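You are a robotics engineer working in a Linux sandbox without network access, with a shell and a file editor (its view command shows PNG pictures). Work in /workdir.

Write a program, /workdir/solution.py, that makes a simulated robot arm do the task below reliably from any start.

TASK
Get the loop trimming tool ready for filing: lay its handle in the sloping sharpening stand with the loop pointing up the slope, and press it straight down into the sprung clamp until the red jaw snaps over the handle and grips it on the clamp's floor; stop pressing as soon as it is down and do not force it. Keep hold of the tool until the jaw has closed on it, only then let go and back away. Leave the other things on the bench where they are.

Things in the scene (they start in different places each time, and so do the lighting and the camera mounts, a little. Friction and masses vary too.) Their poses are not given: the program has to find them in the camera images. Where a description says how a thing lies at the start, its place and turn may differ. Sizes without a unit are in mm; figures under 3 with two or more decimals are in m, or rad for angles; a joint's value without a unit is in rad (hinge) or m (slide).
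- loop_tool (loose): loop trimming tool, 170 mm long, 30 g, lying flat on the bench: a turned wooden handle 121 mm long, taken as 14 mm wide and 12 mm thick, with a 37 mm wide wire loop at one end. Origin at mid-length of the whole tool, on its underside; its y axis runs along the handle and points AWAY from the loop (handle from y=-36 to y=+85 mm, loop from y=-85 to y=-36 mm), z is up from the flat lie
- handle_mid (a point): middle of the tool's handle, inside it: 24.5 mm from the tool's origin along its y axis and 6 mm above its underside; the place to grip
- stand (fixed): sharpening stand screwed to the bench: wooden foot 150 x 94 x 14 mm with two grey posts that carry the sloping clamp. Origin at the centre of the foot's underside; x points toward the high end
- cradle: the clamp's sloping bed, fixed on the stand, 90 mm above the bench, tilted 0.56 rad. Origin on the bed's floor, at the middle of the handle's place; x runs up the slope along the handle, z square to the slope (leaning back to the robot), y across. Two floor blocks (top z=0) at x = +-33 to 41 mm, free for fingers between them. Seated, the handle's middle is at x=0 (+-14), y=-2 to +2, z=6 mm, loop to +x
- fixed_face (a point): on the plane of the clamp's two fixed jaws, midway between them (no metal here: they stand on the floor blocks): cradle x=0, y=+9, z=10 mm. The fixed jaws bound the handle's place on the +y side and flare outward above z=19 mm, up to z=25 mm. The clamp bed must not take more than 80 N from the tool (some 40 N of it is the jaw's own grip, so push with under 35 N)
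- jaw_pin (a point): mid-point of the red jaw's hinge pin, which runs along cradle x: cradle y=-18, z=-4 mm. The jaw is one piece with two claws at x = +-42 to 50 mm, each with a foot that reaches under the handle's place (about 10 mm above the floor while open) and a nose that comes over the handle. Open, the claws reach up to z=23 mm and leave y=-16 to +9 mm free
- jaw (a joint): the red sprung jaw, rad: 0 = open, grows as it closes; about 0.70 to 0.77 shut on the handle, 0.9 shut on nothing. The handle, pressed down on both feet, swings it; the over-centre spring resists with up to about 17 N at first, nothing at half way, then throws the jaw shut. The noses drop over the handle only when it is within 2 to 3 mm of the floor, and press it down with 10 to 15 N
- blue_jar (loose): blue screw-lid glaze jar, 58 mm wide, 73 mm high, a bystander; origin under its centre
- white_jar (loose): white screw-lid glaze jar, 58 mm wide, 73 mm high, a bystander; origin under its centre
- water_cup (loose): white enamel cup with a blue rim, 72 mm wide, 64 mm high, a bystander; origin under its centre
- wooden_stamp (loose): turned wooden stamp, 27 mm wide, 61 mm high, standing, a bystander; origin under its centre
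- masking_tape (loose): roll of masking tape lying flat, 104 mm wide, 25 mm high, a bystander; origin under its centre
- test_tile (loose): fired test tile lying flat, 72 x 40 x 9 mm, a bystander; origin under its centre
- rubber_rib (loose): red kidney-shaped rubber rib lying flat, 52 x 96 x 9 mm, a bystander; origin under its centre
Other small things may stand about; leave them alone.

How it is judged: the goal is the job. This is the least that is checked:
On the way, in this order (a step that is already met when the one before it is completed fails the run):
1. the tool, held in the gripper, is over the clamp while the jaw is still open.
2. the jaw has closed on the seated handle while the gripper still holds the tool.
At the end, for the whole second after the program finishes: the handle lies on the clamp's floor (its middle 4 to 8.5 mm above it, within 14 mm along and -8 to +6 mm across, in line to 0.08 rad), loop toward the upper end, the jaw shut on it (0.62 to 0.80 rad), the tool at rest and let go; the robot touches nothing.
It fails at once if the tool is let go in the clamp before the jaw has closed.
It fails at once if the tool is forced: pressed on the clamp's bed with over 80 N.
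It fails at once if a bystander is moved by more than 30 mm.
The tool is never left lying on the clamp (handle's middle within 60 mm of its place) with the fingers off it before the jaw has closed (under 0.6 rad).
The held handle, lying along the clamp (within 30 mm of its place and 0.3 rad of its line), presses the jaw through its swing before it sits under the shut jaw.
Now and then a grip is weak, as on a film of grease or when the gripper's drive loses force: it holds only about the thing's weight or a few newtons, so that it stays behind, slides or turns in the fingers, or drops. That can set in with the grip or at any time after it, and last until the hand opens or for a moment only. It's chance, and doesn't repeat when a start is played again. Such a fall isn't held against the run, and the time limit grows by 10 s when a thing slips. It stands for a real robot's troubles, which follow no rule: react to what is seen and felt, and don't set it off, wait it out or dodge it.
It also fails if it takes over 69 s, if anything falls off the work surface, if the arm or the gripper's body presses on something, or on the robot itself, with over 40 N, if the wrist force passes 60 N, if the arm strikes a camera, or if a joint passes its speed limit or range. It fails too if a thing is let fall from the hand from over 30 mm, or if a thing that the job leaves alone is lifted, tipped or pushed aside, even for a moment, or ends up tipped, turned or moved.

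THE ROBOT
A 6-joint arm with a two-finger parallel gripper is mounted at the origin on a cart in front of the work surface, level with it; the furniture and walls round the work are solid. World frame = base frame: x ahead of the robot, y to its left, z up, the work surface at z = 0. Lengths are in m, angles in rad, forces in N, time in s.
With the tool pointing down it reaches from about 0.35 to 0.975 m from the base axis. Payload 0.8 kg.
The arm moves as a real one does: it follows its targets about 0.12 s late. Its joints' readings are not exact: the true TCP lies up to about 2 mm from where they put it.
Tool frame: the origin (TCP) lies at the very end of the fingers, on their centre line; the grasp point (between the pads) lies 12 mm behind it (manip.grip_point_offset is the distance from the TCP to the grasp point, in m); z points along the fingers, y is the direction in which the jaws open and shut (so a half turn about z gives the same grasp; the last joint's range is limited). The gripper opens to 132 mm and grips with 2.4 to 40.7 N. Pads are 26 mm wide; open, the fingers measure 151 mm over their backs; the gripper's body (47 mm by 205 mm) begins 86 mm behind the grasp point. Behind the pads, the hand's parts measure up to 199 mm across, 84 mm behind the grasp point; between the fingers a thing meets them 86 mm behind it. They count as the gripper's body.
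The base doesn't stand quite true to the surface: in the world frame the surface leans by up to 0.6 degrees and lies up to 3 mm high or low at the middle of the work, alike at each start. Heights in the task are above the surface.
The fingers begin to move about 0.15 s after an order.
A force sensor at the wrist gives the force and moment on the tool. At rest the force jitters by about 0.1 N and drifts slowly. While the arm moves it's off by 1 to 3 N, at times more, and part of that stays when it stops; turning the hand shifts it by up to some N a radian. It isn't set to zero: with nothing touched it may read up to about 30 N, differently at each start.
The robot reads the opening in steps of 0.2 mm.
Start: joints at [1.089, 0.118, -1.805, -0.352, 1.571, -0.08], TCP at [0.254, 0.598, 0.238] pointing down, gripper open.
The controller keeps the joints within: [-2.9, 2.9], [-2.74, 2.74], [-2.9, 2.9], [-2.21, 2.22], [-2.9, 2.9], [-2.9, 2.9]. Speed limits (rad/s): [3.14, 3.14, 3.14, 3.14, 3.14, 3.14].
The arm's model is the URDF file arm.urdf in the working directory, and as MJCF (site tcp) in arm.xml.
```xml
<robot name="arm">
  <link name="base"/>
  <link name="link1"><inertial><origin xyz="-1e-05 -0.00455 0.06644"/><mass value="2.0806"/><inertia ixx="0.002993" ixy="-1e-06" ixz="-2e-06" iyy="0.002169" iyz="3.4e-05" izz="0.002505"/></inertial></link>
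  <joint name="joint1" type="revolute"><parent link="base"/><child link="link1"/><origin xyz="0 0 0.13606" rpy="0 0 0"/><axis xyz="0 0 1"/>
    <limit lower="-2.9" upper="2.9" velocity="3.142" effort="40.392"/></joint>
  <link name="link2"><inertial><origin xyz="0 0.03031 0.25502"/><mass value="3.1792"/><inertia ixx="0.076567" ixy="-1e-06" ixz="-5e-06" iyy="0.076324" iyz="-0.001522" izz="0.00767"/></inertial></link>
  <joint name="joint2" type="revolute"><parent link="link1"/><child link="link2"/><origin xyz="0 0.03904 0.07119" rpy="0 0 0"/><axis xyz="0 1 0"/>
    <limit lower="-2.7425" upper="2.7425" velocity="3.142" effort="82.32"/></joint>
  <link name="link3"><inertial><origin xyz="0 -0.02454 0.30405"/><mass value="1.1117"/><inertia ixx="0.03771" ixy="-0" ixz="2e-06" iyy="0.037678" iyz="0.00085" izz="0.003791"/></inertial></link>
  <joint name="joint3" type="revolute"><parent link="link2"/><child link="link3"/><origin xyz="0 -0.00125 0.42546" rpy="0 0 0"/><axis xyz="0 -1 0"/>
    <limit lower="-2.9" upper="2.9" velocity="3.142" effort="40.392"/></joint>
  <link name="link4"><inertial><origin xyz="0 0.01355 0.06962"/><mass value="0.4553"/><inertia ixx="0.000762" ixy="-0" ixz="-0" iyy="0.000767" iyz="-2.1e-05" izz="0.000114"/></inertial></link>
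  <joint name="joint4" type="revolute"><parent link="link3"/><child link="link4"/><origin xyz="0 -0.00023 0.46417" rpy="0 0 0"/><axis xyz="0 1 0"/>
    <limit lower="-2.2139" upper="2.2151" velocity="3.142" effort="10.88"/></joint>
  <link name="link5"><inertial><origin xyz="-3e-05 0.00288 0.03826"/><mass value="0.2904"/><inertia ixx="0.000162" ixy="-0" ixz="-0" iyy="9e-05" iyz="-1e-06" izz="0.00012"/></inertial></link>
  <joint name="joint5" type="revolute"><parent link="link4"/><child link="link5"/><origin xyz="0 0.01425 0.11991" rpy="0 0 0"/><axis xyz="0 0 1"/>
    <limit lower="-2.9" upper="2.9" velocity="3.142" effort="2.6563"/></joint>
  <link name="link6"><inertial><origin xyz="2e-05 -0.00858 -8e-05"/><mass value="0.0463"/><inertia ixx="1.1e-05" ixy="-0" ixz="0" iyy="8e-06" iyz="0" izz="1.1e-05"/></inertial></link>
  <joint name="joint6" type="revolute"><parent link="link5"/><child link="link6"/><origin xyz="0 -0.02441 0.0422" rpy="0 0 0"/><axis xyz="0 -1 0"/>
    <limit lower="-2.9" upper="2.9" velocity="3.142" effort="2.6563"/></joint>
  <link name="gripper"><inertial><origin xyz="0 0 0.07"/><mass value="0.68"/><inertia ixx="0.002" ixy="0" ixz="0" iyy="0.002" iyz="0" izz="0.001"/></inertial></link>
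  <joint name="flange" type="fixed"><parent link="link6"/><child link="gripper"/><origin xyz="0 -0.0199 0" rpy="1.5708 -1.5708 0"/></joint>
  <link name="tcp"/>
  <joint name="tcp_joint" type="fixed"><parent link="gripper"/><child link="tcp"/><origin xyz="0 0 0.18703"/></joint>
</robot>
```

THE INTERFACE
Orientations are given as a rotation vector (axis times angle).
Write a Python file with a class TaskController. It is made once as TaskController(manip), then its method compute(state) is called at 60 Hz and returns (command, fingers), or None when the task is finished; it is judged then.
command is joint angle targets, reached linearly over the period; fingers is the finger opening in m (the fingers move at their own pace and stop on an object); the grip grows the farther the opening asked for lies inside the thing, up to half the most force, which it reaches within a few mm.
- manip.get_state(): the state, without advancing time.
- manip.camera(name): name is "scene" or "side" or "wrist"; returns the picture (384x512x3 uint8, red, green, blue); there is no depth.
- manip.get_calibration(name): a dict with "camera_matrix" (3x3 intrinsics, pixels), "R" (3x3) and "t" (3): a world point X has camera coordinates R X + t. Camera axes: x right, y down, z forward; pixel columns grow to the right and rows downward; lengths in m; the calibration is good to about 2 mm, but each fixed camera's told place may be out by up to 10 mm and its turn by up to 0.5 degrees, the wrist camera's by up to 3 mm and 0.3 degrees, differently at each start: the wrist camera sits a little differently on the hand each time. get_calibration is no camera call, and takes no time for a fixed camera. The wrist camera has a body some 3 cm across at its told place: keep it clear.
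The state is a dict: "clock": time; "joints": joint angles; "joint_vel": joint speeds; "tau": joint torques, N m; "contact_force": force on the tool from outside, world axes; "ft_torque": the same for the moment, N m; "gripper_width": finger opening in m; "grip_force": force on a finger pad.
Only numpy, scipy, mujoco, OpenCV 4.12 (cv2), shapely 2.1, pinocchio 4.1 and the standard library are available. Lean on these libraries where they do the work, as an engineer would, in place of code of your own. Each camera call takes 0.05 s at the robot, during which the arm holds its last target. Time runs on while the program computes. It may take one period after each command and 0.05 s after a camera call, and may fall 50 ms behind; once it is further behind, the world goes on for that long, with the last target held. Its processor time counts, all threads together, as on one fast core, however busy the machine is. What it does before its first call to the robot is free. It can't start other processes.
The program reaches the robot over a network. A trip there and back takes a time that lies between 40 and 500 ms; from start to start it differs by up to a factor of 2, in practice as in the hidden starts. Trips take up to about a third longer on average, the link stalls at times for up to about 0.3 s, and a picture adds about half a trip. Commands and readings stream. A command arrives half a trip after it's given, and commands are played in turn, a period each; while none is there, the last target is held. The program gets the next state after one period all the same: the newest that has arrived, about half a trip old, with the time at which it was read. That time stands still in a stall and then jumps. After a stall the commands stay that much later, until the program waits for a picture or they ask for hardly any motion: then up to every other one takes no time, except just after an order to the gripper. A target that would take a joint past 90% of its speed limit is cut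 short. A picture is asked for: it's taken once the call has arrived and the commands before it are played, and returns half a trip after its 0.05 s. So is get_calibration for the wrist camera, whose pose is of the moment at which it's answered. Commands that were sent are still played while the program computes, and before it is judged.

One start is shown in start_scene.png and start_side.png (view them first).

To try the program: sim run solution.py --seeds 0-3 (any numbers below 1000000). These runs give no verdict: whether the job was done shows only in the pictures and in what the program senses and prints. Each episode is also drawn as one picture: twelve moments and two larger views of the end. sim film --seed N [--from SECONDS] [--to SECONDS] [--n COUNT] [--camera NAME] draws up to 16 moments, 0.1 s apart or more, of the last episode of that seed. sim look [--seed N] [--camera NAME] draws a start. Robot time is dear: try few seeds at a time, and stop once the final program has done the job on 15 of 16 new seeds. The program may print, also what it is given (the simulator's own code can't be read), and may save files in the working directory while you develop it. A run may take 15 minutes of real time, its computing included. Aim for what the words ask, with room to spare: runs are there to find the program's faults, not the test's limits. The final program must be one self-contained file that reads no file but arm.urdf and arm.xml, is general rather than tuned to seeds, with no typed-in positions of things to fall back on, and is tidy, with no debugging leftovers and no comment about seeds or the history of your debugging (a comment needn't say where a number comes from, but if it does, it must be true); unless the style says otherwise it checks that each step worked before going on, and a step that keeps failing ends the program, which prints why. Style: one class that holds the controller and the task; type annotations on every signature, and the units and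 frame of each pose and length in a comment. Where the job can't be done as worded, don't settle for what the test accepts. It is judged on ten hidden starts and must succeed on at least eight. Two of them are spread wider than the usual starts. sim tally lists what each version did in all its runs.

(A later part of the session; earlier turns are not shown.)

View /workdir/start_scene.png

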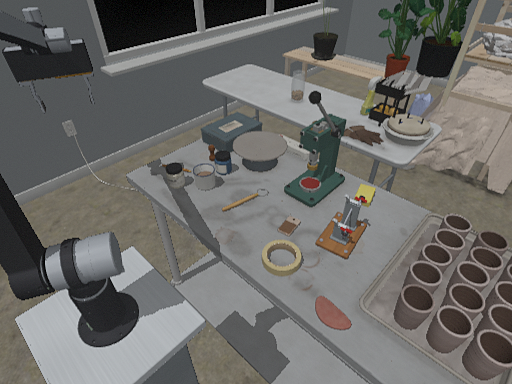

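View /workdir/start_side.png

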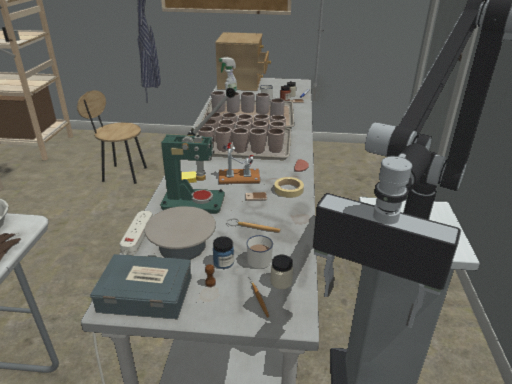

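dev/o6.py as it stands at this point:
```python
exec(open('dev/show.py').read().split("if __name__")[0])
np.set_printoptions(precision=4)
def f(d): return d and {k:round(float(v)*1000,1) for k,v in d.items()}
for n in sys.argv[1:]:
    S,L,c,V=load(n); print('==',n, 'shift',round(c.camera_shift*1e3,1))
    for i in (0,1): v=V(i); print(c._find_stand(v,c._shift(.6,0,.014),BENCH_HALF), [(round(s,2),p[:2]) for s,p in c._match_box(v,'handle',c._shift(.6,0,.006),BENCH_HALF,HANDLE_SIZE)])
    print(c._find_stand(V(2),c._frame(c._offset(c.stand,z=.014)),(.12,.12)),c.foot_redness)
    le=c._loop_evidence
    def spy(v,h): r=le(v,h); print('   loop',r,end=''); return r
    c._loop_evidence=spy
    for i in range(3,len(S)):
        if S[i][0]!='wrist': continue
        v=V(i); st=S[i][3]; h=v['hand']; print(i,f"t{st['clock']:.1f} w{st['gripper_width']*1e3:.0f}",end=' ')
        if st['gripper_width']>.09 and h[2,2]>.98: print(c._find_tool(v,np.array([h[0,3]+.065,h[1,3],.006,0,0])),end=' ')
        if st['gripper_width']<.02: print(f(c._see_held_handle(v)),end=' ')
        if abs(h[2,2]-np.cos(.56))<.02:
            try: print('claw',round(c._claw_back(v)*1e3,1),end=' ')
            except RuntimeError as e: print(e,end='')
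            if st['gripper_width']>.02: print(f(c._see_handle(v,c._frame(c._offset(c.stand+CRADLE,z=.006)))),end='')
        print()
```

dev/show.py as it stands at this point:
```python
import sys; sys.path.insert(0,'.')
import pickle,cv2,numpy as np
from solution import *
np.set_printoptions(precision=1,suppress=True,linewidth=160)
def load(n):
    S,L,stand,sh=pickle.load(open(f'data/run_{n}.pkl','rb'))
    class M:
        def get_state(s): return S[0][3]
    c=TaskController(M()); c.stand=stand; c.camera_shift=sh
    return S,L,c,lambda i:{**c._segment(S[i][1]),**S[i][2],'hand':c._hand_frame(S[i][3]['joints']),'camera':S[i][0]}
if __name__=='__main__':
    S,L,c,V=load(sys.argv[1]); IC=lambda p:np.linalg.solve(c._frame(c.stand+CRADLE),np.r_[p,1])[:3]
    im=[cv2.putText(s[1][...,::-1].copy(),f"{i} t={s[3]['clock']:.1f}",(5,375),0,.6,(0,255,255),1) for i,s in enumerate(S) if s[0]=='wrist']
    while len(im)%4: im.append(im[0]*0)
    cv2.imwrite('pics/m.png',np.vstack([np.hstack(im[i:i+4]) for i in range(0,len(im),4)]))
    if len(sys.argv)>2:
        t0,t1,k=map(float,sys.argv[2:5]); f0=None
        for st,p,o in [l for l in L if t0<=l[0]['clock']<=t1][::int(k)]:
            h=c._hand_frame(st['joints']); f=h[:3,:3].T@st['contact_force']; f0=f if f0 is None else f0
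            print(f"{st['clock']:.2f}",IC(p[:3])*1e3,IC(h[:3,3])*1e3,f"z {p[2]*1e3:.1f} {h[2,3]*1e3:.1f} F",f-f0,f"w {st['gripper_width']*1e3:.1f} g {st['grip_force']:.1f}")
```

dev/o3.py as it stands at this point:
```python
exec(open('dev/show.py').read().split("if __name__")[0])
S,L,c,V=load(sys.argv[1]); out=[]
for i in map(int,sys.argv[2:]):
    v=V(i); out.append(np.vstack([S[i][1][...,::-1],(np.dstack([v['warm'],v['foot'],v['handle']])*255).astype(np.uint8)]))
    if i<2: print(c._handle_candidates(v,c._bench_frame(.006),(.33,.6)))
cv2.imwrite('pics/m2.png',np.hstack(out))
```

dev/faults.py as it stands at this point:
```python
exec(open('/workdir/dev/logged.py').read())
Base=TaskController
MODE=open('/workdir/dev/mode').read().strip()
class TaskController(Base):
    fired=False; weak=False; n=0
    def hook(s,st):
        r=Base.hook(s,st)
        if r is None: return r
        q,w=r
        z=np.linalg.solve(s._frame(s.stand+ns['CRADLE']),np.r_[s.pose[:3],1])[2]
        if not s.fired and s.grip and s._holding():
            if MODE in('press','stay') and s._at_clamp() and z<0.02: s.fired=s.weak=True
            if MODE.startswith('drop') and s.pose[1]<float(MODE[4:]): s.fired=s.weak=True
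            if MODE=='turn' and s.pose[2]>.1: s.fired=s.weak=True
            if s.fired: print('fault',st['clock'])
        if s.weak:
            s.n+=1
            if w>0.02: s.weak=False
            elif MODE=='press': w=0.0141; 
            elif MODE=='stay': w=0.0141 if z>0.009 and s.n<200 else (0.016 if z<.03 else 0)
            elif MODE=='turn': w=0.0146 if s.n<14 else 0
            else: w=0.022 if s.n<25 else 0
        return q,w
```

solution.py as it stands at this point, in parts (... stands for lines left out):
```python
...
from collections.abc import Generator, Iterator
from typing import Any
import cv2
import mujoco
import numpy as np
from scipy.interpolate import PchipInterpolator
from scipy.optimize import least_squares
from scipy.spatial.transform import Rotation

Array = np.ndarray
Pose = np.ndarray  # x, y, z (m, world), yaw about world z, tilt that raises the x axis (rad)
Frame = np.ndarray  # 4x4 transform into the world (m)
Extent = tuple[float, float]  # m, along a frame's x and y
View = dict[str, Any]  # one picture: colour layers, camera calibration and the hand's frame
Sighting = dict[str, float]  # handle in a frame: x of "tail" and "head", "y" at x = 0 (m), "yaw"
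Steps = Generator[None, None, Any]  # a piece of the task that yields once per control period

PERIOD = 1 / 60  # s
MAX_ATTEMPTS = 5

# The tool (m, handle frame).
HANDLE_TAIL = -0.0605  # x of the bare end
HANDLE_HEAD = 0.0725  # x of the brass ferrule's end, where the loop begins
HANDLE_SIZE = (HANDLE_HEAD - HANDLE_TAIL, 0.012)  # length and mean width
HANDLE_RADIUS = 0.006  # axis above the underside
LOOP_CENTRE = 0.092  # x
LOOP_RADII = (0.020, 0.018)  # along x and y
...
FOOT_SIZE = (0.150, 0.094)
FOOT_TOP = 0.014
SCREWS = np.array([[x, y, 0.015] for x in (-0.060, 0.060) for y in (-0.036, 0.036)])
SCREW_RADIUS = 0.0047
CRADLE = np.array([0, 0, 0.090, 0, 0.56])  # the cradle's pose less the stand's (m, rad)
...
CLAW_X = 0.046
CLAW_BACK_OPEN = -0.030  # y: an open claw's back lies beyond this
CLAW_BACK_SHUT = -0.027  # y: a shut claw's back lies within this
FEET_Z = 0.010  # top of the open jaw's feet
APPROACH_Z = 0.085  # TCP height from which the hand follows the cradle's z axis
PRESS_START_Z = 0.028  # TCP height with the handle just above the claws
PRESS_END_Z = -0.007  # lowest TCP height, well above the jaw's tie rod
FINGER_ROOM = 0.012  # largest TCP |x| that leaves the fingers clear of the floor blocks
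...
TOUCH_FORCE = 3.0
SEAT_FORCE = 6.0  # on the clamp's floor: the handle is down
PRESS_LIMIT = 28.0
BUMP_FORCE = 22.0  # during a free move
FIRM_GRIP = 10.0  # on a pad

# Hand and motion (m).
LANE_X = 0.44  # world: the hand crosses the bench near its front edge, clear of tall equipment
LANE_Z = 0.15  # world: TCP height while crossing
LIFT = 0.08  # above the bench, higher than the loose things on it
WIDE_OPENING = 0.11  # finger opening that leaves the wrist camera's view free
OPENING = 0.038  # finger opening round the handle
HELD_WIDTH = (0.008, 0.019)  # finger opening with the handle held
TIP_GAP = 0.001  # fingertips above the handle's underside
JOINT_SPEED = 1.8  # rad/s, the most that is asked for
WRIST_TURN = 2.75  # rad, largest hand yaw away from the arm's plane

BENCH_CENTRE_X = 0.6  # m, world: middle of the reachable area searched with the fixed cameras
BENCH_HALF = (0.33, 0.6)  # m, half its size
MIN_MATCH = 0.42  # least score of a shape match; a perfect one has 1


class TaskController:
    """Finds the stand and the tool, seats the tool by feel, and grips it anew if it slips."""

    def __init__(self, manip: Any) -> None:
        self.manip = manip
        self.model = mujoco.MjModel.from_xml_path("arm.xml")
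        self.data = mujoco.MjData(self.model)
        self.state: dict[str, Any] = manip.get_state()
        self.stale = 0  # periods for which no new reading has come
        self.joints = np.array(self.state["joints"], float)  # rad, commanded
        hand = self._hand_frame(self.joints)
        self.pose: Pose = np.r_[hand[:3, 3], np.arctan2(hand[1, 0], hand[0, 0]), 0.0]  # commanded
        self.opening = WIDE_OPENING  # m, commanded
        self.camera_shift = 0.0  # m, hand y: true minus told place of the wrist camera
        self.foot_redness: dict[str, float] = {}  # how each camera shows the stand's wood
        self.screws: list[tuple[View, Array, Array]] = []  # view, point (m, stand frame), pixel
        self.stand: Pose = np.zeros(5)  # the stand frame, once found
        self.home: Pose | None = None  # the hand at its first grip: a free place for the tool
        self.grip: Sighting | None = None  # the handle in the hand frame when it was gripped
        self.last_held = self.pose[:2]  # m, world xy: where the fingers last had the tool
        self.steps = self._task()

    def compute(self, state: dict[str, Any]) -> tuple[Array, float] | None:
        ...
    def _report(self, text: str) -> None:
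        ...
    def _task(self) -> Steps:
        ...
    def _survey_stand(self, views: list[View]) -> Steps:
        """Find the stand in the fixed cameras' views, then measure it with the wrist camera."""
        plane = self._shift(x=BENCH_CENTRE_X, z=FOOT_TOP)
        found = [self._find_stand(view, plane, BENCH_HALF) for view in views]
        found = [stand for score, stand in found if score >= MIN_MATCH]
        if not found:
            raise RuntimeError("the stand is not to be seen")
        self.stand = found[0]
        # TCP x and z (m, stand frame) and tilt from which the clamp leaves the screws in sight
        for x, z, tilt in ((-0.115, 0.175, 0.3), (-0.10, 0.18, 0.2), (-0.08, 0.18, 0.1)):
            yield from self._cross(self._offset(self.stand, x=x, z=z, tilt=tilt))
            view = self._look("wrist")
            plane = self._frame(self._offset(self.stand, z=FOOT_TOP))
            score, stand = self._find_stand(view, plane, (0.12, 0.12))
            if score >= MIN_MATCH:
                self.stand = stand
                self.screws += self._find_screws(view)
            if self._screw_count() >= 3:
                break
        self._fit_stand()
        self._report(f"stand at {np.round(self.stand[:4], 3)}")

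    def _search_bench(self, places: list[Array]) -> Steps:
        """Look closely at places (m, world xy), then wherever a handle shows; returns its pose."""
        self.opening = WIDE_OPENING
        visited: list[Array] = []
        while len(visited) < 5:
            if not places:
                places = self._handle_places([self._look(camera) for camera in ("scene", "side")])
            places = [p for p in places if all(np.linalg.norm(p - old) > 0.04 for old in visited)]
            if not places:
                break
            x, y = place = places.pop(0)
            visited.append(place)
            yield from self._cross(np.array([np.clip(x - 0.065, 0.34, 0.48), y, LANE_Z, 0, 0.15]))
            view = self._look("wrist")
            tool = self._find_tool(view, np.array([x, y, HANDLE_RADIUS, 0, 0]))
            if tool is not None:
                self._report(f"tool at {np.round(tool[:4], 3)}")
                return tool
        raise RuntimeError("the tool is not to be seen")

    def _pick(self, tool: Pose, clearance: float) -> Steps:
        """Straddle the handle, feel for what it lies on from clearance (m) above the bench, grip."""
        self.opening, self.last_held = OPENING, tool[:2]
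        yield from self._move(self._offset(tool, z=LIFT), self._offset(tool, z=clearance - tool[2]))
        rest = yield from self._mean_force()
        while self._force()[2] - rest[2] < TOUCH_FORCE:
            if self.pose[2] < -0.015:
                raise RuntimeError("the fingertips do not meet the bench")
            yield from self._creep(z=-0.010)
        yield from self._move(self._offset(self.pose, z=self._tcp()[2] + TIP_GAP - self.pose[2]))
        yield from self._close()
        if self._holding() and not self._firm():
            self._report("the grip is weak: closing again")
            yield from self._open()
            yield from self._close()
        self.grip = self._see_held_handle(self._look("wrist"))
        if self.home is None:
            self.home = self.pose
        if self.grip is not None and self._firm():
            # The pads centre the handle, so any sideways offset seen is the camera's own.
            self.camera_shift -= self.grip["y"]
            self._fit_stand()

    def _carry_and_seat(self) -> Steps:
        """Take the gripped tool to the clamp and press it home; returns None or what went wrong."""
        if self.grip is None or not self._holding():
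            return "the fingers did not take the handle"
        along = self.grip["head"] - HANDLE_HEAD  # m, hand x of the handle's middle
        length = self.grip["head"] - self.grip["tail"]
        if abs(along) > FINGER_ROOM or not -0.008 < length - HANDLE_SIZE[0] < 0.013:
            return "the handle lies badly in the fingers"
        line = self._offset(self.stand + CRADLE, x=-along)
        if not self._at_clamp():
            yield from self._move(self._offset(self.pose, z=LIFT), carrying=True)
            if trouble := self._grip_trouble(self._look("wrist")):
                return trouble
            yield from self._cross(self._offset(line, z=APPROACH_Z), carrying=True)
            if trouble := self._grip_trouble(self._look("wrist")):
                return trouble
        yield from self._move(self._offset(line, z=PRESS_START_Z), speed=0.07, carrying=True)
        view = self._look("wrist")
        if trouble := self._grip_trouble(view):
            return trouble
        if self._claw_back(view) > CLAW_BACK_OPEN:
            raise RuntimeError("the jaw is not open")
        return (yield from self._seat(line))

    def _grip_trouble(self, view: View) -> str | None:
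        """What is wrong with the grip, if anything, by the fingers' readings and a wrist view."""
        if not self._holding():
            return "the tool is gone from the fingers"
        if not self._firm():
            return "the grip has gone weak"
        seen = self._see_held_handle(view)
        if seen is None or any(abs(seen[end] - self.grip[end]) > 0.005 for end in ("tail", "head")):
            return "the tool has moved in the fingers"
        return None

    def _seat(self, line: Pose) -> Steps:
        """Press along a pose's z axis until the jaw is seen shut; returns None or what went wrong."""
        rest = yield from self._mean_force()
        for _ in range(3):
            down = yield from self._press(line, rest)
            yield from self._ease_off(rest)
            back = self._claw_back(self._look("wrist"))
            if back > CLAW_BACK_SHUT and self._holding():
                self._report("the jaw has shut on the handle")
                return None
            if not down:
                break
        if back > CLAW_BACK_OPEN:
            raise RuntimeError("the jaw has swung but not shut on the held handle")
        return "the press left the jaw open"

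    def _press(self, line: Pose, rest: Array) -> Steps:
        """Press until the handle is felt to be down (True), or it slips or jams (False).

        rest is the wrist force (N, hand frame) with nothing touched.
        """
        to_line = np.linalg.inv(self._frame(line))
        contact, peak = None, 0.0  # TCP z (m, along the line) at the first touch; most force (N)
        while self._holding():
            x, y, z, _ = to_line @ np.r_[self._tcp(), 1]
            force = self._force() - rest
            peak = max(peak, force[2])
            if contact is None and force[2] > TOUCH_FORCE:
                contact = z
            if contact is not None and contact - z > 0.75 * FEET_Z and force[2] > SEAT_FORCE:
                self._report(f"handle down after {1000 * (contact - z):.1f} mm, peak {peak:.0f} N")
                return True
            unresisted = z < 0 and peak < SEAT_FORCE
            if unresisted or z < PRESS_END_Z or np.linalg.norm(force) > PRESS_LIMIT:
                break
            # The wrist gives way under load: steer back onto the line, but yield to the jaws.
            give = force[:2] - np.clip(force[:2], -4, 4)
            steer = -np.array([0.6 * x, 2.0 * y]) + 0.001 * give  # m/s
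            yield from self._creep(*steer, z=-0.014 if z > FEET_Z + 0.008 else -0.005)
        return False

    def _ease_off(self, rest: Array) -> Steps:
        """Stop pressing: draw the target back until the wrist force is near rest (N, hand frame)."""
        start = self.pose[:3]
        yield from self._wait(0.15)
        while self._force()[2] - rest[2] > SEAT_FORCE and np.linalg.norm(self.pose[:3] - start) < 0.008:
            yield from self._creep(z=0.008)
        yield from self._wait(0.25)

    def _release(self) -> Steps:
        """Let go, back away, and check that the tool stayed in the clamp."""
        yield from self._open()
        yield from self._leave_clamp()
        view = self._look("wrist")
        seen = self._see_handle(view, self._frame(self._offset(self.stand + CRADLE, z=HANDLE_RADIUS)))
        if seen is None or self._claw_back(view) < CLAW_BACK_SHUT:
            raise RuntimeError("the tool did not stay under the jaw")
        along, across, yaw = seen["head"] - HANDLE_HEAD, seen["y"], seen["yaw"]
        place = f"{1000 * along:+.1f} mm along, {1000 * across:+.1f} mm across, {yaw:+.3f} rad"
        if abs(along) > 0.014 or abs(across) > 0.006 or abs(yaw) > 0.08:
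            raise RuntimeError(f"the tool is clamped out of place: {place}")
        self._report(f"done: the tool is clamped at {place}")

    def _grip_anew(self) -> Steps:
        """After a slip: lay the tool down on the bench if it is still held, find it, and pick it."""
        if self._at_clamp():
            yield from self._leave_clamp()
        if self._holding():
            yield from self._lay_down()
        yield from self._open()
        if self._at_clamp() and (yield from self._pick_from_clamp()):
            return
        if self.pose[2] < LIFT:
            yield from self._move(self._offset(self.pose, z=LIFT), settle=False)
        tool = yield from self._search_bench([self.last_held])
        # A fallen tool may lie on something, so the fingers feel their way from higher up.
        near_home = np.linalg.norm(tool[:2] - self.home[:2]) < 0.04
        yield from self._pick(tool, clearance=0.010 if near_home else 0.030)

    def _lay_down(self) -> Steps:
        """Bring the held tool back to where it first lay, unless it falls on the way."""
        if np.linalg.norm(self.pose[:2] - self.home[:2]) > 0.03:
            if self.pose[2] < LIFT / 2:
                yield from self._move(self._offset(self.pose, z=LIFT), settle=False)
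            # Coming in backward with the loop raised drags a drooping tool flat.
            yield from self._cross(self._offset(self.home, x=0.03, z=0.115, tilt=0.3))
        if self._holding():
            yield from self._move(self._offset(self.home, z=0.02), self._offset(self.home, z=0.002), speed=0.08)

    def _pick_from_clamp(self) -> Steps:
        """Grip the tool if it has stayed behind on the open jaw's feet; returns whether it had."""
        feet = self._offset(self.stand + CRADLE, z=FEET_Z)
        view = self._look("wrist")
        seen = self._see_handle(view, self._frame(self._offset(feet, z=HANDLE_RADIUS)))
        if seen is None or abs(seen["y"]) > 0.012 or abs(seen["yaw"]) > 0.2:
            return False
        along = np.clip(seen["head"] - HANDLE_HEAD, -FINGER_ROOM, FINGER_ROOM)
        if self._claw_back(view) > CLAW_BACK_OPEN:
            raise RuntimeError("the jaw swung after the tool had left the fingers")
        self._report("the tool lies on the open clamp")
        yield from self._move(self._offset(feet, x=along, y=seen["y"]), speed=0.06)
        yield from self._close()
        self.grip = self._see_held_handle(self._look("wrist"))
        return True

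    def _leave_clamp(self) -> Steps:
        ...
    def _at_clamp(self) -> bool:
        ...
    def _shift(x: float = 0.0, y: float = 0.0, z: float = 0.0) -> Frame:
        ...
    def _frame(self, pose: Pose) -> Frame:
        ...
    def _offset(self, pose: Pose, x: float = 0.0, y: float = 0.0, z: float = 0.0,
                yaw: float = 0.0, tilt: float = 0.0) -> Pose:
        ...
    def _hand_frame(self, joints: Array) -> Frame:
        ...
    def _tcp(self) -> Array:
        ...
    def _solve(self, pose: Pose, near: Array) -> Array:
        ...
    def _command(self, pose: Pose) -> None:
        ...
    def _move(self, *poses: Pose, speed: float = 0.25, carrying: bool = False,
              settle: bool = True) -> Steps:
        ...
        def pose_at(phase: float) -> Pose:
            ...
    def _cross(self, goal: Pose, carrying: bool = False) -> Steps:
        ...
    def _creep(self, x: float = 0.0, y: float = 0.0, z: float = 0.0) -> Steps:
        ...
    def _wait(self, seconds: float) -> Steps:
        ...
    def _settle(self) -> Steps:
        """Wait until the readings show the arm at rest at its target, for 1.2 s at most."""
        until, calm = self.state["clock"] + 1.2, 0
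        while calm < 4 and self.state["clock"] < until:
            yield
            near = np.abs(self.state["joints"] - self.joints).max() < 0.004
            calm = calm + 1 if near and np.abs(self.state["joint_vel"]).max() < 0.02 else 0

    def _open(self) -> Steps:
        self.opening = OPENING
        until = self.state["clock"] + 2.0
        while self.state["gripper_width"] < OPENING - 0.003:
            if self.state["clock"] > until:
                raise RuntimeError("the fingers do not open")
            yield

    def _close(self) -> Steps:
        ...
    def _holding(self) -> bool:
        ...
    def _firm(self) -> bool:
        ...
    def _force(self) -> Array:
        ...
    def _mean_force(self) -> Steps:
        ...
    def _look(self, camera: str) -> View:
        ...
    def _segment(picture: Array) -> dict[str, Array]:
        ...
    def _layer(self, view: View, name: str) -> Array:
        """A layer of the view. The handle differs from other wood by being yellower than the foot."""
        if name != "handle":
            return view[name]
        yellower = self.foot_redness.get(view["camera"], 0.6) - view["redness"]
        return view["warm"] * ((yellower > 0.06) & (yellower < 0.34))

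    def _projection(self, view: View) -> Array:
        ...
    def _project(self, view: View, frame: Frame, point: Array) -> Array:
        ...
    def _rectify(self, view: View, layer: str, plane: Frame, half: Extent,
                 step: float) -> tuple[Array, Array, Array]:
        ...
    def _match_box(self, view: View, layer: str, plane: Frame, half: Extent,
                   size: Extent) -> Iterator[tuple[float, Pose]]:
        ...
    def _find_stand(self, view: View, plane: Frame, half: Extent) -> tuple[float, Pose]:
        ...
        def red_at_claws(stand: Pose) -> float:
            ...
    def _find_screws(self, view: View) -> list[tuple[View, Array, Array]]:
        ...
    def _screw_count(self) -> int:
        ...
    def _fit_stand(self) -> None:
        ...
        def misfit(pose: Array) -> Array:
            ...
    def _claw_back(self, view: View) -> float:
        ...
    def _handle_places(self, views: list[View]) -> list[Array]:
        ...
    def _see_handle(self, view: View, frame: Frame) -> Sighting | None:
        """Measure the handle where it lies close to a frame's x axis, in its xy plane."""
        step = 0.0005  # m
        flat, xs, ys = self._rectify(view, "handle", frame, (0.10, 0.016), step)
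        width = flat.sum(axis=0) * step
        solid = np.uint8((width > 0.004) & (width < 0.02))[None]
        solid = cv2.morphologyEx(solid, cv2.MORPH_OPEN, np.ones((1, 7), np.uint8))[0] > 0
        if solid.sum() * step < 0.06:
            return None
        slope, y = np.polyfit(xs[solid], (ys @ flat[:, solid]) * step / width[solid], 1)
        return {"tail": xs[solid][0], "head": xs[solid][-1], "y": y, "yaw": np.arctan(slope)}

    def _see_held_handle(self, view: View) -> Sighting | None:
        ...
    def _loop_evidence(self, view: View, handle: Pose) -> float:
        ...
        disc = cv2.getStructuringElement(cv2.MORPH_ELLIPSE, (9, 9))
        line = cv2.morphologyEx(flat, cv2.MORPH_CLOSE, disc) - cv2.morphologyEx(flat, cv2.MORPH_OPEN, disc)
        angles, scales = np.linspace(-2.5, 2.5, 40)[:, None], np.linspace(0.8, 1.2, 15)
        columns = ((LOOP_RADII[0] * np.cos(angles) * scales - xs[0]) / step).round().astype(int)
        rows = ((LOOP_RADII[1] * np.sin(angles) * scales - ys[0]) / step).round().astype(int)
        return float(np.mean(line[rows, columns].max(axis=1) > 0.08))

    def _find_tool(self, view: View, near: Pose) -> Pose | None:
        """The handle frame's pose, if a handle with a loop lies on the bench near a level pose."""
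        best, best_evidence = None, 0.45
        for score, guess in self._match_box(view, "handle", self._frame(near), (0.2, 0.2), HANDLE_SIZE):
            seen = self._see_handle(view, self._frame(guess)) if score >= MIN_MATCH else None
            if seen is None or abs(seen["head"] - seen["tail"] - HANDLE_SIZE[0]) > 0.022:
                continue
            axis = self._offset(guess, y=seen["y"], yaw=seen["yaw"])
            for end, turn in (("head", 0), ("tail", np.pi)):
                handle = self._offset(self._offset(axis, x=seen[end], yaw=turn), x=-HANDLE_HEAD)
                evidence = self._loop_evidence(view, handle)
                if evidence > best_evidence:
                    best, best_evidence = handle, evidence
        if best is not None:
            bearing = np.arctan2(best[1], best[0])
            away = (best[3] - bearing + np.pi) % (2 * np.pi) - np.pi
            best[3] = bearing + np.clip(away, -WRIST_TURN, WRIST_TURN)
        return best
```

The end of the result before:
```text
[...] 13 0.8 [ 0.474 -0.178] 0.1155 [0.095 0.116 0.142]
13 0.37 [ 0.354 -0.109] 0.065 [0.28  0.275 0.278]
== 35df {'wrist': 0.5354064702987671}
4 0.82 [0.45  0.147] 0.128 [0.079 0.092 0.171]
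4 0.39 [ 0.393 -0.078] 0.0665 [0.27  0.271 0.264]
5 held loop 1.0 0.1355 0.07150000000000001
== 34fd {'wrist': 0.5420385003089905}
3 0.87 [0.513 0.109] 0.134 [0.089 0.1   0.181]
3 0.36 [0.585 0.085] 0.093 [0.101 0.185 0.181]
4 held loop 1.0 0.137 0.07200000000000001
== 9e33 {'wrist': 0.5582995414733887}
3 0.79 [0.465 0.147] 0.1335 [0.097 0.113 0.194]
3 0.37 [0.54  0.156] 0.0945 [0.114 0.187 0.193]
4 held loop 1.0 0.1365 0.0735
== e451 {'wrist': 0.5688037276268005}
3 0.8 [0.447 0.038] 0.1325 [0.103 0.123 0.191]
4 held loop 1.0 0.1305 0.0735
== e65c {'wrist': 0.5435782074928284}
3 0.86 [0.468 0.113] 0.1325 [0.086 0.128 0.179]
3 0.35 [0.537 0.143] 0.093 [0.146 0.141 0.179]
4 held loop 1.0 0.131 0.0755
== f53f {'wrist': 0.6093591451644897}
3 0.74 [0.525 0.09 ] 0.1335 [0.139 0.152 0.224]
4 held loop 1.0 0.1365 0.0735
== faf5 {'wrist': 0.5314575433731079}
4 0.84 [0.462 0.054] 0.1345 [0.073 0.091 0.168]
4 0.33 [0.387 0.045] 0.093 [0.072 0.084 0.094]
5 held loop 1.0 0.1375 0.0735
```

```bash
cd /workdir; python dev/o6.py e451 e65c faf5 | grep tail; cat > dev/o9.py <<'E'
exec(open('dev/show.py').read().split("if __name__")[0])
out=[]
for n,I in (('e451',(4,6,7)),('e65c',(4,6,7)),('faf5',(5,7,8))):
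    S,L,c,V=load(n); c._find_stand(V(2),c._frame(c._offset(c.stand,z=.014)),(.12,.12))
    for i in I:
        v=V(i); m=c._layer(v,'handle'); out+= [S[i][1][100:380,235:305,::-1], np.dstack([m,m,v['warm']])[100:380,235:305].__mul__(255).astype(np.uint8)]
cv2.imwrite('pics/m2.png',cv2.resize(np.hstack(out),None,fx=1.6,fy=2.5,interpolation=0))
E
python dev/o9.py
```

View /workdir/pics/m2.png

```text
4 t13.1 w14 {'tail': -57.0, 'head': 73.5, 'y': -0.0, 'yaw': 4.1} 
5 t14.7 w14 {'tail': -57.0, 'head': 73.5, 'y': -0.0, 'yaw': 4.7} 
6 t17.1 w14 {'tail': -56.5, 'head': 73.5, 'y': -0.1, 'yaw': 5.6} claw -33.5 
7 t18.4 w14 {'tail': -56.5, 'head': 73.5, 'y': -0.1, 'yaw': 5.1} claw -34.0 
8 t23.1 w14 {'tail': -56.5, 'head': 73.5, 'y': -0.0, 'yaw': 3.5} claw -22.5 
9 t26.8 w38 claw -22.5 {'tail': -69.0, 'head': 65.0, 'y': 1.8, 'yaw': 8.4}
4 t12.3 w14 {'tail': -55.5, 'head': 75.5, 'y': 0.0, 'yaw': 2.0} 
5 t13.8 w14 {'tail': -55.5, 'head': 75.5, 'y': -0.0, 'yaw': 1.3} 
6 t16.4 w14 {'tail': -55.0, 'head': 75.5, 'y': 0.0, 'yaw': 1.1} claw -33.0 
7 t17.7 w14 {'tail': -55.0, 'head': 75.0, 'y': 0.0, 'yaw': 1.1} claw -33.5 
8 t23.4 w14 {'tail': -55.0, 'head': 75.0, 'y': -0.1, 'yaw': -1.2} claw -22.5 
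9 t27.2 w38 claw -22.0 {'tail': -68.0, 'head': 67.0, 'y': 2.2, 'yaw': 4.8}
5 t14.1 w14 {'tail': -64.0, 'head': 73.5, 'y': -0.0, 'yaw': 0.3} 
6 t15.6 w14 {'tail': -60.5, 'head': 73.5, 'y': 0.2, 'yaw': 3.4} 
7 t18.1 w14 {'tail': -61.5, 'head': 73.5, 'y': 0.2, 'yaw': 3.0} claw -34.5 
8 t19.4 w14 {'tail': -62.0, 'head': 73.5, 'y': 0.1, 'yaw': 3.9} claw -34.0 
9 t25.3 w14 {'tail': -61.5, 'head': 73.5, 'y': 0.1, 'yaw': 2.3} claw -23.5 
10 t29.0 w38 claw -22.0 {'tail': -69.5, 'head': 65.0, 'y': 1.5, 'yaw': 7.1}
```

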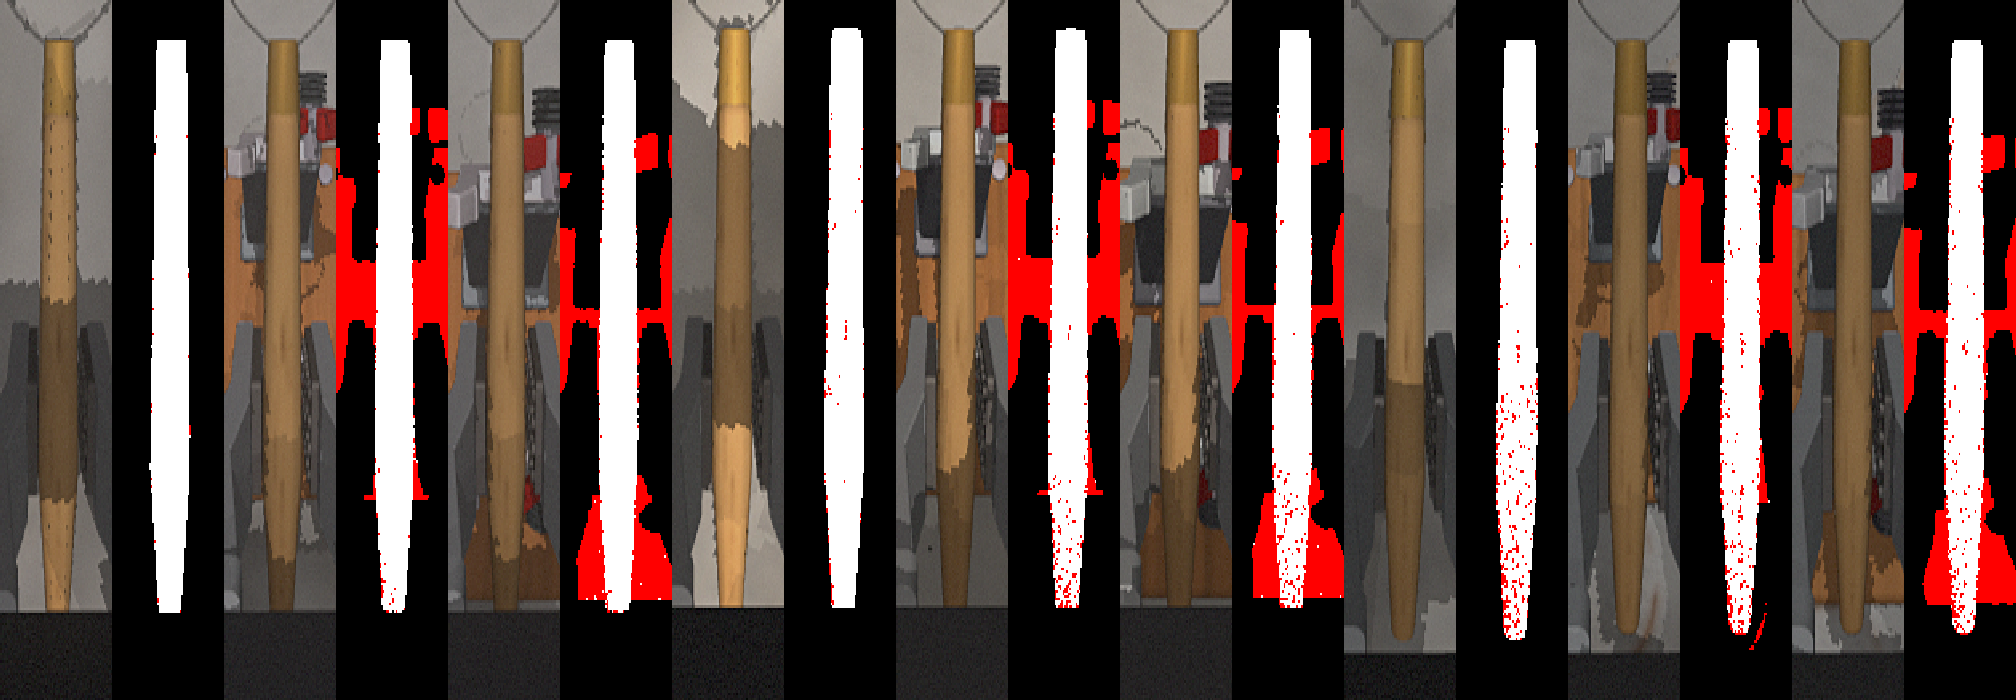

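```bash
cd /workdir; python - <<'E'
exec(open('dev/ed.py').read())
rep('''Sighting = dict[str, float]  # handle in a frame: x of "tail" and "head", "y" at x = 0 (m), "yaw"
''','''# The handle as seen in a frame: x of its "tail" and "head", "y" at x = 0, "girth" (width at the
# head), all in m, and its "yaw" in rad.
Sighting = dict[str, float]
''')
rep('''        return {"tail": xs[solid][0], "head": xs[solid][-1], "y": y, "yaw": np.arctan(slope)}
''','''        tail, head = xs[solid][[0, -1]]
        girth = np.median(width[(xs > head - 0.018) & (xs <= head)])
        return {"tail": tail, "head": head, "y": y, "girth": girth, "yaw": np.arctan(slope)}
''')
rep("(yellower > 0.06)","(yellower > 0.045)")
rep('''        if seen is None or any(abs(seen[end] - self.grip[end]) > 0.005 for end in ("tail", "head")):
''','''        tolerances = {"tail": 0.007, "head": 0.004, "girth": 0.0009}  # m
        if seen is None or any(abs(seen[key] - self.grip[key]) > most for key, most in tolerances.items()):
''')
rep('''        if abs(along) > FINGER_ROOM or not -0.008 < length - HANDLE_SIZE[0] < 0.013:
            return "the handle lies badly in the fingers"
''','''        if abs(along) > FINGER_ROOM or abs(length - HANDLE_SIZE[0]) > 0.016:
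            return "the handle lies badly in the fingers"
        if self.on_edge:
            return "the tool is held on edge"
''')
rep('''        self.last_held = self.pose[:2]''','''        self.on_edge = False  # whether the loop has failed to show lying flat
        self.last_held = self.pose[:2]''')
rep('''            tool = self._find_tool(view, np.array([x, y, HANDLE_RADIUS, 0, 0]))
            if tool is not None:
''','''            tool = self._find_tool(view, np.array([x, y, HANDLE_RADIUS, 0, 0]))
            if tool is not None:
                self.on_edge = self._loop_evidence(view, tool) < MIN_LOOP
                bearing = np.arctan2(tool[1], tool[0])
                away = (tool[3] - bearing + np.pi) % (2 * np.pi) - np.pi
                tool[3] = bearing + np.clip(away, -WRIST_TURN, WRIST_TURN)
''')
rep("MIN_MATCH = 0.42  # least score of a shape match; a perfect one has 1\n","MIN_MATCH = 0.42  # least score of a shape match; a perfect one has 1\nMIN_LOOP = 0.45  # least share of the loop's outline that must be seen\n")
a=s.index("    def _find_tool(")
s=s[:a]+'''    def _shows_ferrule(self, view: View, handle: Pose) -> bool:
        """Whether the head is of brass and the wood as pale as this tool's, going by their colour."""
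        def redness(x: float) -> float:
            patch = self._frame(self._offset(handle, x=x))
            return float(np.median(self._rectify(view, "redness", patch, (0.006, 0.002), 0.001)[0]))

        head, middle, tail = redness(HANDLE_HEAD - 0.009), redness(0.015), redness(HANDLE_TAIL + 0.012)
        return tail - head > 0.06 and self.foot_redness["wrist"] - middle > 0.075

    def _find_tool(self, view: View, near: Pose) -> Pose | None:
        """The handle frame's pose, if the tool lies on the bench near a level pose.

        The tool is known by its loop; after a fall, which can leave it on edge, by its ferrule too.
        """
        options = []
        for score, guess in self._match_box(view, "handle", self._frame(near), (0.2, 0.2), HANDLE_SIZE):
            seen = self._see_handle(view, self._frame(guess)) if score >= MIN_MATCH else None
            if seen is None:
                continue
            misfit = abs(seen["head"] - seen["tail"] - HANDLE_SIZE[0])  # m
            axis = self._offset(guess, y=seen["y"], yaw=seen["yaw"])
            for end, turn in (("head", 0), ("tail", np.pi)):
                handle = self._offset(self._offset(axis, x=seen[end], yaw=turn), x=-HANDLE_HEAD)
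                loop = self._loop_evidence(view, handle)
                by_ferrule = self.home is not None and misfit < 0.01 and self._shows_ferrule(view, handle)
                if by_ferrule or (loop >= MIN_LOOP and misfit < 0.022):
                    options.append((loop, handle))
        return max(options, key=lambda option: option[0])[1] if options else None
'''
rep('''        self.grip = self._see_held_handle(self._look("wrist"))
        if self.home is None:
            self.home = self.pose
''','''        view = self._look("wrist")
        self.grip = self._see_held_handle(view)
        if self.on_edge and self.grip is not None:
            handle = self._offset(self.pose, x=self.grip["head"] - HANDLE_HEAD, z=HANDLE_RADIUS)
            self.on_edge = self._loop_evidence(view, handle) < MIN_LOOP
        if self.home is None:
            self.home = self.pose
''')
rep('''        yield from self._open()
        if self._at_clamp() and''','''        must_topple = self.on_edge and self._holding()
        yield from self._open()
        if must_topple:
            yield from self._topple()
        if self._at_clamp() and''')
rep('''    def _pick_from_clamp(self)''','''    def _topple(self) -> Steps:
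        """Tip over the tool just laid down on edge, pushing the top of its loop with one finger."""
        loop = self._offset(self.home, x=LOOP_CENTRE, y=-0.008, z=0.03, tilt=0.3)
        yield from self._move(self._offset(self.home, z=0.06), self._offset(loop, z=0.03), loop)
        yield from self._move(self._offset(loop, y=-0.035), speed=0.05, settle=False)

    def _pick_from_clamp(self)''')
rep('''            yield from self._move(self._offset(self.pose, z=LIFT), settle=False)
        tool =''','''            yield from self._move(self.pose + [0, 0, LIFT, 0, 0], settle=False)
        tool =''')
# press
rep('''        contact, peak = None, 0.0  # TCP z (m, along the line) at the first touch; most force (N)
''','''        contact, peak = None, 0.0  # TCP z (m, along the line) at the first touch; most force (N)
        times, heights = [], []  # s; TCP z (m, along the line)
''')
rep('''            if contact is not None and contact - z > 0.75 * FEET_Z and force[2] > SEAT_FORCE:
''','''            times.append(self.state["clock"])
            heights.append(z)
            halted = np.interp(times[-1] - 0.15, times, heights) - z < 0.0003
            if contact is not None and contact - z > 0.75 * FEET_Z and halted and force[2] > SEAT_FORCE:
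''')
rep('''        start = self.pose[:3]
        yield from self._wait(0.15)
''','''        start = self._tcp()
        yield from self._move(np.r_[start, self.pose[3:]], settle=False)
''')
rep('''            if back > CLAW_BACK_SHUT and self._holding():''','''            # Without the feel of the floor, the picture alone must leave no doubt.
            if back > CLAW_BACK_SHUT + (0 if down else 0.002) and self._holding():''')
rep('''        yield from self._open()
        yield from self._leave_clamp()''','''        yield from self._open(RELEASE_OPENING)
        yield from self._leave_clamp()''')
rep('''    def _open(self) -> Steps:
        self.opening = OPENING''','''    def _open(self, width: float = OPENING) -> Steps:
        """Open the fingers to a width (m)."""
        self.opening = width''')
rep("< OPENING - 0.003:","< width - 0.003:")
rep("HELD_WIDTH = ","RELEASE_OPENING = 0.055  # leaves room for the wrist to spring back as it is unloaded\nHELD_WIDTH = ")
save()
E
python dev/o6.py e451 e65c faf5 35df 34fd 9e33 e0bf| grep -E "tail|==|loop"; python - <<'E'
exec(open('dev/show.py').read().split("if __name__")[0])
S,L,c,V=load('e0bf'); c._find_stand(V(2),c._frame(c._offset(c.stand,z=.014)),(.12,.12)); c.home=1
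for i in (7,10,11,12): v=V(i); h=v['hand']; t=c._find_tool(v,np.array([h[0,3]+.065,h[1,3],.006,0,0])); print(i,None if t is None else t*1000)
E
```

```text
== e451 shift 1.2
3 t8.3 w110    loop 1.0   loop 0.025[ 0.443   0.0397  0.006  -0.4567  0.    ] 
4 t13.1 w14 {'tail': -57.0, 'head': 73.5, 'y': 0.0, 'girth': 9.8, 'yaw': 4.0} 
5 t14.7 w14 {'tail': -57.0, 'head': 73.5, 'y': -0.0, 'girth': 9.8, 'yaw': 4.6} 
6 t17.1 w14 {'tail': -56.5, 'head': 73.5, 'y': -0.0, 'girth': 9.8, 'yaw': 5.1} claw -33.5 
7 t18.4 w14 {'tail': -56.5, 'head': 73.5, 'y': -0.0, 'girth': 9.8, 'yaw': 5.0} claw -34.0 
8 t23.1 w14 {'tail': -56.5, 'head': 73.5, 'y': -0.0, 'girth': 9.8, 'yaw': 3.1} claw -22.5 
9 t26.8 w38 claw -22.5 {'tail': -69.5, 'head': 65.0, 'y': 1.8, 'girth': 9.7, 'yaw': 8.7}
== e65c shift 2.0
3 t7.5 w110    loop 1.0   loop 0.025[0.4645 0.111  0.006  0.4132 0.    ] 
4 t12.3 w14 {'tail': -55.5, 'head': 75.5, 'y': 0.1, 'girth': 9.7, 'yaw': 1.3} 
5 t13.8 w14 {'tail': -55.5, 'head': 75.5, 'y': 0.0, 'girth': 9.7, 'yaw': 0.9} 
6 t16.4 w14 {'tail': -55.0, 'head': 75.5, 'y': 0.0, 'girth': 9.7, 'yaw': 0.7} claw -33.0 
7 t17.7 w14 {'tail': -55.5, 'head': 75.0, 'y': 0.0, 'girth': 9.7, 'yaw': 0.6} claw -33.5 
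8 t23.4 w14 {'tail': -55.0, 'head': 75.0, 'y': -0.1, 'girth': 9.5, 'yaw': -1.1} claw -22.5 
9 t27.2 w38 claw -22.0 {'tail': -68.5, 'head': 67.0, 'y': 2.2, 'girth': 9.6, 'yaw': 4.3}
== faf5 shift 2.4
4 t8.7 w110    loop 1.0   loop 0.1[0.4554 0.053  0.006  0.1187 0.    ] 
5 t14.1 w14 {'tail': -64.5, 'head': 73.5, 'y': 0.1, 'girth': 10.0, 'yaw': -2.0} 
6 t15.6 w14 {'tail': -62.5, 'head': 73.5, 'y': 0.2, 'girth': 9.8, 'yaw': 2.3} 
7 t18.1 w14 {'tail': -62.5, 'head': 73.5, 'y': 0.2, 'girth': 9.8, 'yaw': 2.2} claw -34.5 
8 t19.4 w14 {'tail': -62.5, 'head': 73.5, 'y': 0.2, 'girth': 9.8, 'yaw': 1.4} claw -34.0 
9 t25.3 w14 {'tail': -62.5, 'head': 73.5, 'y': 0.1, 'girth': 9.8, 'yaw': 0.9} claw -23.5 
10 t29.0 w38 claw -22.0 {'tail': -70.5, 'head': 65.0, 'y': 1.6, 'girth': 9.7, 'yaw': 7.5}
== 35df shift 1.8
4 t9.0 w110    loop 0.825   loop 0.025[0.4424 0.1461 0.006  0.1837 0.    ] 
5 t14.7 w14 {'tail': -64.5, 'head': 71.5, 'y': 0.1, 'girth': 10.3, 'yaw': -1.3} 
6 t15.9 w14 {'tail': -64.5, 'head': 71.5, 'y': 0.1, 'girth': 10.2, 'yaw': -1.0} 
7 t18.6 w14 {'tail': -64.0, 'head': 71.5, 'y': 0.0, 'girth': 9.9, 'yaw': -0.5} claw -34.0 
8 t19.8 w14 {'tail': -64.0, 'head': 71.0, 'y': 0.0, 'girth': 10.2, 'yaw': -0.0} claw -33.0 
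9 t26.6 w14 {'tail': -65.0, 'head': 71.0, 'y': 0.1, 'girth': 9.8, 'yaw': 2.1} claw -22.0 
10 t27.3 w38 claw -24.0 {'tail': -64.5, 'head': 72.5, 'y': 0.3, 'girth': 9.6, 'yaw': 7.0}
11 t28.7 w38 claw -21.5 {'tail': -61.0, 'head': 74.0, 'y': 2.2, 'girth': 10.4, 'yaw': 8.7}
== 34fd shift 1.4
3 t7.4 w110    loop 1.0   loop 0.05[ 0.5094  0.1094  0.006  -0.3208  0.    ] 
4 t12.8 w14 {'tail': -65.0, 'head': 72.0, 'y': 0.0, 'girth': 9.8, 'yaw': 4.4} 
5 t14.3 w14 {'tail': -65.0, 'head': 72.0, 'y': 0.1, 'girth': 9.8, 'yaw': 4.4} 
6 t17.0 w14 {'tail': -64.5, 'head': 72.0, 'y': 0.0, 'girth': 9.8, 'yaw': 4.7} claw -34.0 
7 t18.3 w14 {'tail': -64.5, 'head': 72.0, 'y': 0.0, 'girth': 9.8, 'yaw': 4.9} claw -34.0 
8 t23.7 w14 {'tail': -65.5, 'head': 72.0, 'y': -0.0, 'girth': 9.8, 'yaw': 0.1} claw -23.0 
9 t27.4 w38 claw -22.0 {'tail': -69.0, 'head': 66.0, 'y': 2.2, 'girth': 9.6, 'yaw': 2.9}
== 9e33 shift 0.5
3 t7.4 w110    loop 1.0   loop 0.175[0.4628 0.1475 0.006  0.1373 0.    ] 
4 t12.4 w14 {'tail': -63.0, 'head': 73.5, 'y': 0.0, 'girth': 9.8, 'yaw': 1.5} 
5 t13.9 w14 {'tail': -63.0, 'head': 73.5, 'y': 0.0, 'girth': 10.3, 'yaw': 2.2} 
6 t16.8 w14 {'tail': -63.0, 'head': 73.5, 'y': 0.0, 'girth': 9.8, 'yaw': 2.2} claw -34.0 
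7 t18.2 w14 {'tail': -63.0, 'head': 73.5, 'y': 0.0, 'girth': 9.8, 'yaw': 2.0} claw -33.5 
8 t23.8 w14 {'tail': -65.0, 'head': 73.0, 'y': -0.0, 'girth': 9.8, 'yaw': -0.1} claw -23.0 
9 t26.2 w38 claw -23.0 {'tail': -67.0, 'head': 69.0, 'y': 1.9, 'girth': 9.6, 'yaw': -9.7}
== e0bf shift 0.3
3 t7.3 w110    loop 1.0   loop 0.0[ 0.4242  0.0613  0.006  -0.1285  0.    ] 
4 t12.1 w14 {'tail': -63.0, 'head': 73.5, 'y': 0.0, 'girth': 10.1, 'yaw': -2.1} 
5 t13.5 w14 {'tail': -63.5, 'head': 73.5, 'y': 0.0, 'girth': 10.1, 'yaw': -1.7} 
7 t17.4 w110    loop 0.025   loop 0.05None 
10 t19.6 w110    loop 0.1   loop 0.075None 
11 t21.2 w110    loop 0.0   loop 0.125None 
12 t22.2 w110    loop 0.0   loop 0.1None 
13 t23.7 w110    loop 0.0   loop 0.1None 
7 [ 485.4 -176.6    6.   122.8    0. ]
10 [ 483.3 -176.5    6.   121.7    0. ]
11 None
12 [ 485.2 -177.3    6.   121.6    0. ]
```

```bash
cd /workdir; sed -i 's/girth = np.median(width\[(xs > head - 0.018) \& (xs <= head)\])/girth = width[(xs > head - 0.018) \& (xs < head - 0.002)].mean()/; s/"girth": 0.0009/"girth": 0.001/' solution.py; sed -i "s/MODE=='press': w=0.0141/MODE=='press': w=0.01435/" dev/faults.py; echo drop-0.06 > dev/mode; sim run dev/faults.py --seeds 8; echo press > dev/mode; sim run dev/faults.py --seeds 9
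```

```text
seed 8: ran (39.31 s, 0.6 s of it while the program computed)
  peaks (forces smoothed over 0.04 s; joint_speed as a share of its limit): {'wrist_N': 25.48, 'joint_speed': 0.58}
  printed:
    [ 4.8 s] stand at [ 0.544 -0.247  0.001  0.164]
    [ 7.3 s] tool at [ 0.424  0.061  0.006 -0.13 ]
    fault 14.3833
    [15.9 s] attempt 1: the tool is gone from the fingers
    [17.8 s] tool at [ 0.475 -0.168  0.006  0.462]
    [34.7 s] handle down after 10.8 mm, peak 21 N
    [35.8 s] the jaw has shut on the handle
    [38.0 s] done: the tool is clamped at -1.5 mm along, +3.1 mm across, +0.002 rad
    data/run_e0bf.pkl
seed 8 drawn, picture: /workdir/pics/film_12_8.png
1 run
seed 9: ran (24.79 s, 0.58 s of it while the program computed)
  peaks (forces smoothed over 0.04 s; joint_speed as a share of its limit): {'wrist_N': 22.46, 'joint_speed': 0.57}
  printed:
    [ 4.5 s] stand at [ 0.478 -0.211  0.001 -0.017]
    [ 6.8 s] tool at [ 0.523  0.143  0.006 -0.135]
    fault 17.6417
    [20.3 s] handle down after 10.7 mm, peak 24 N
    [21.3 s] the jaw has shut on the handle
    [23.5 s] done: the tool is clamped at -4.5 mm along, +2.1 mm across, +0.001 rad
    data/run_9fe2.pkl
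seed 9 drawn, picture: /workdir/pics/film_13_9.png
1 run
```

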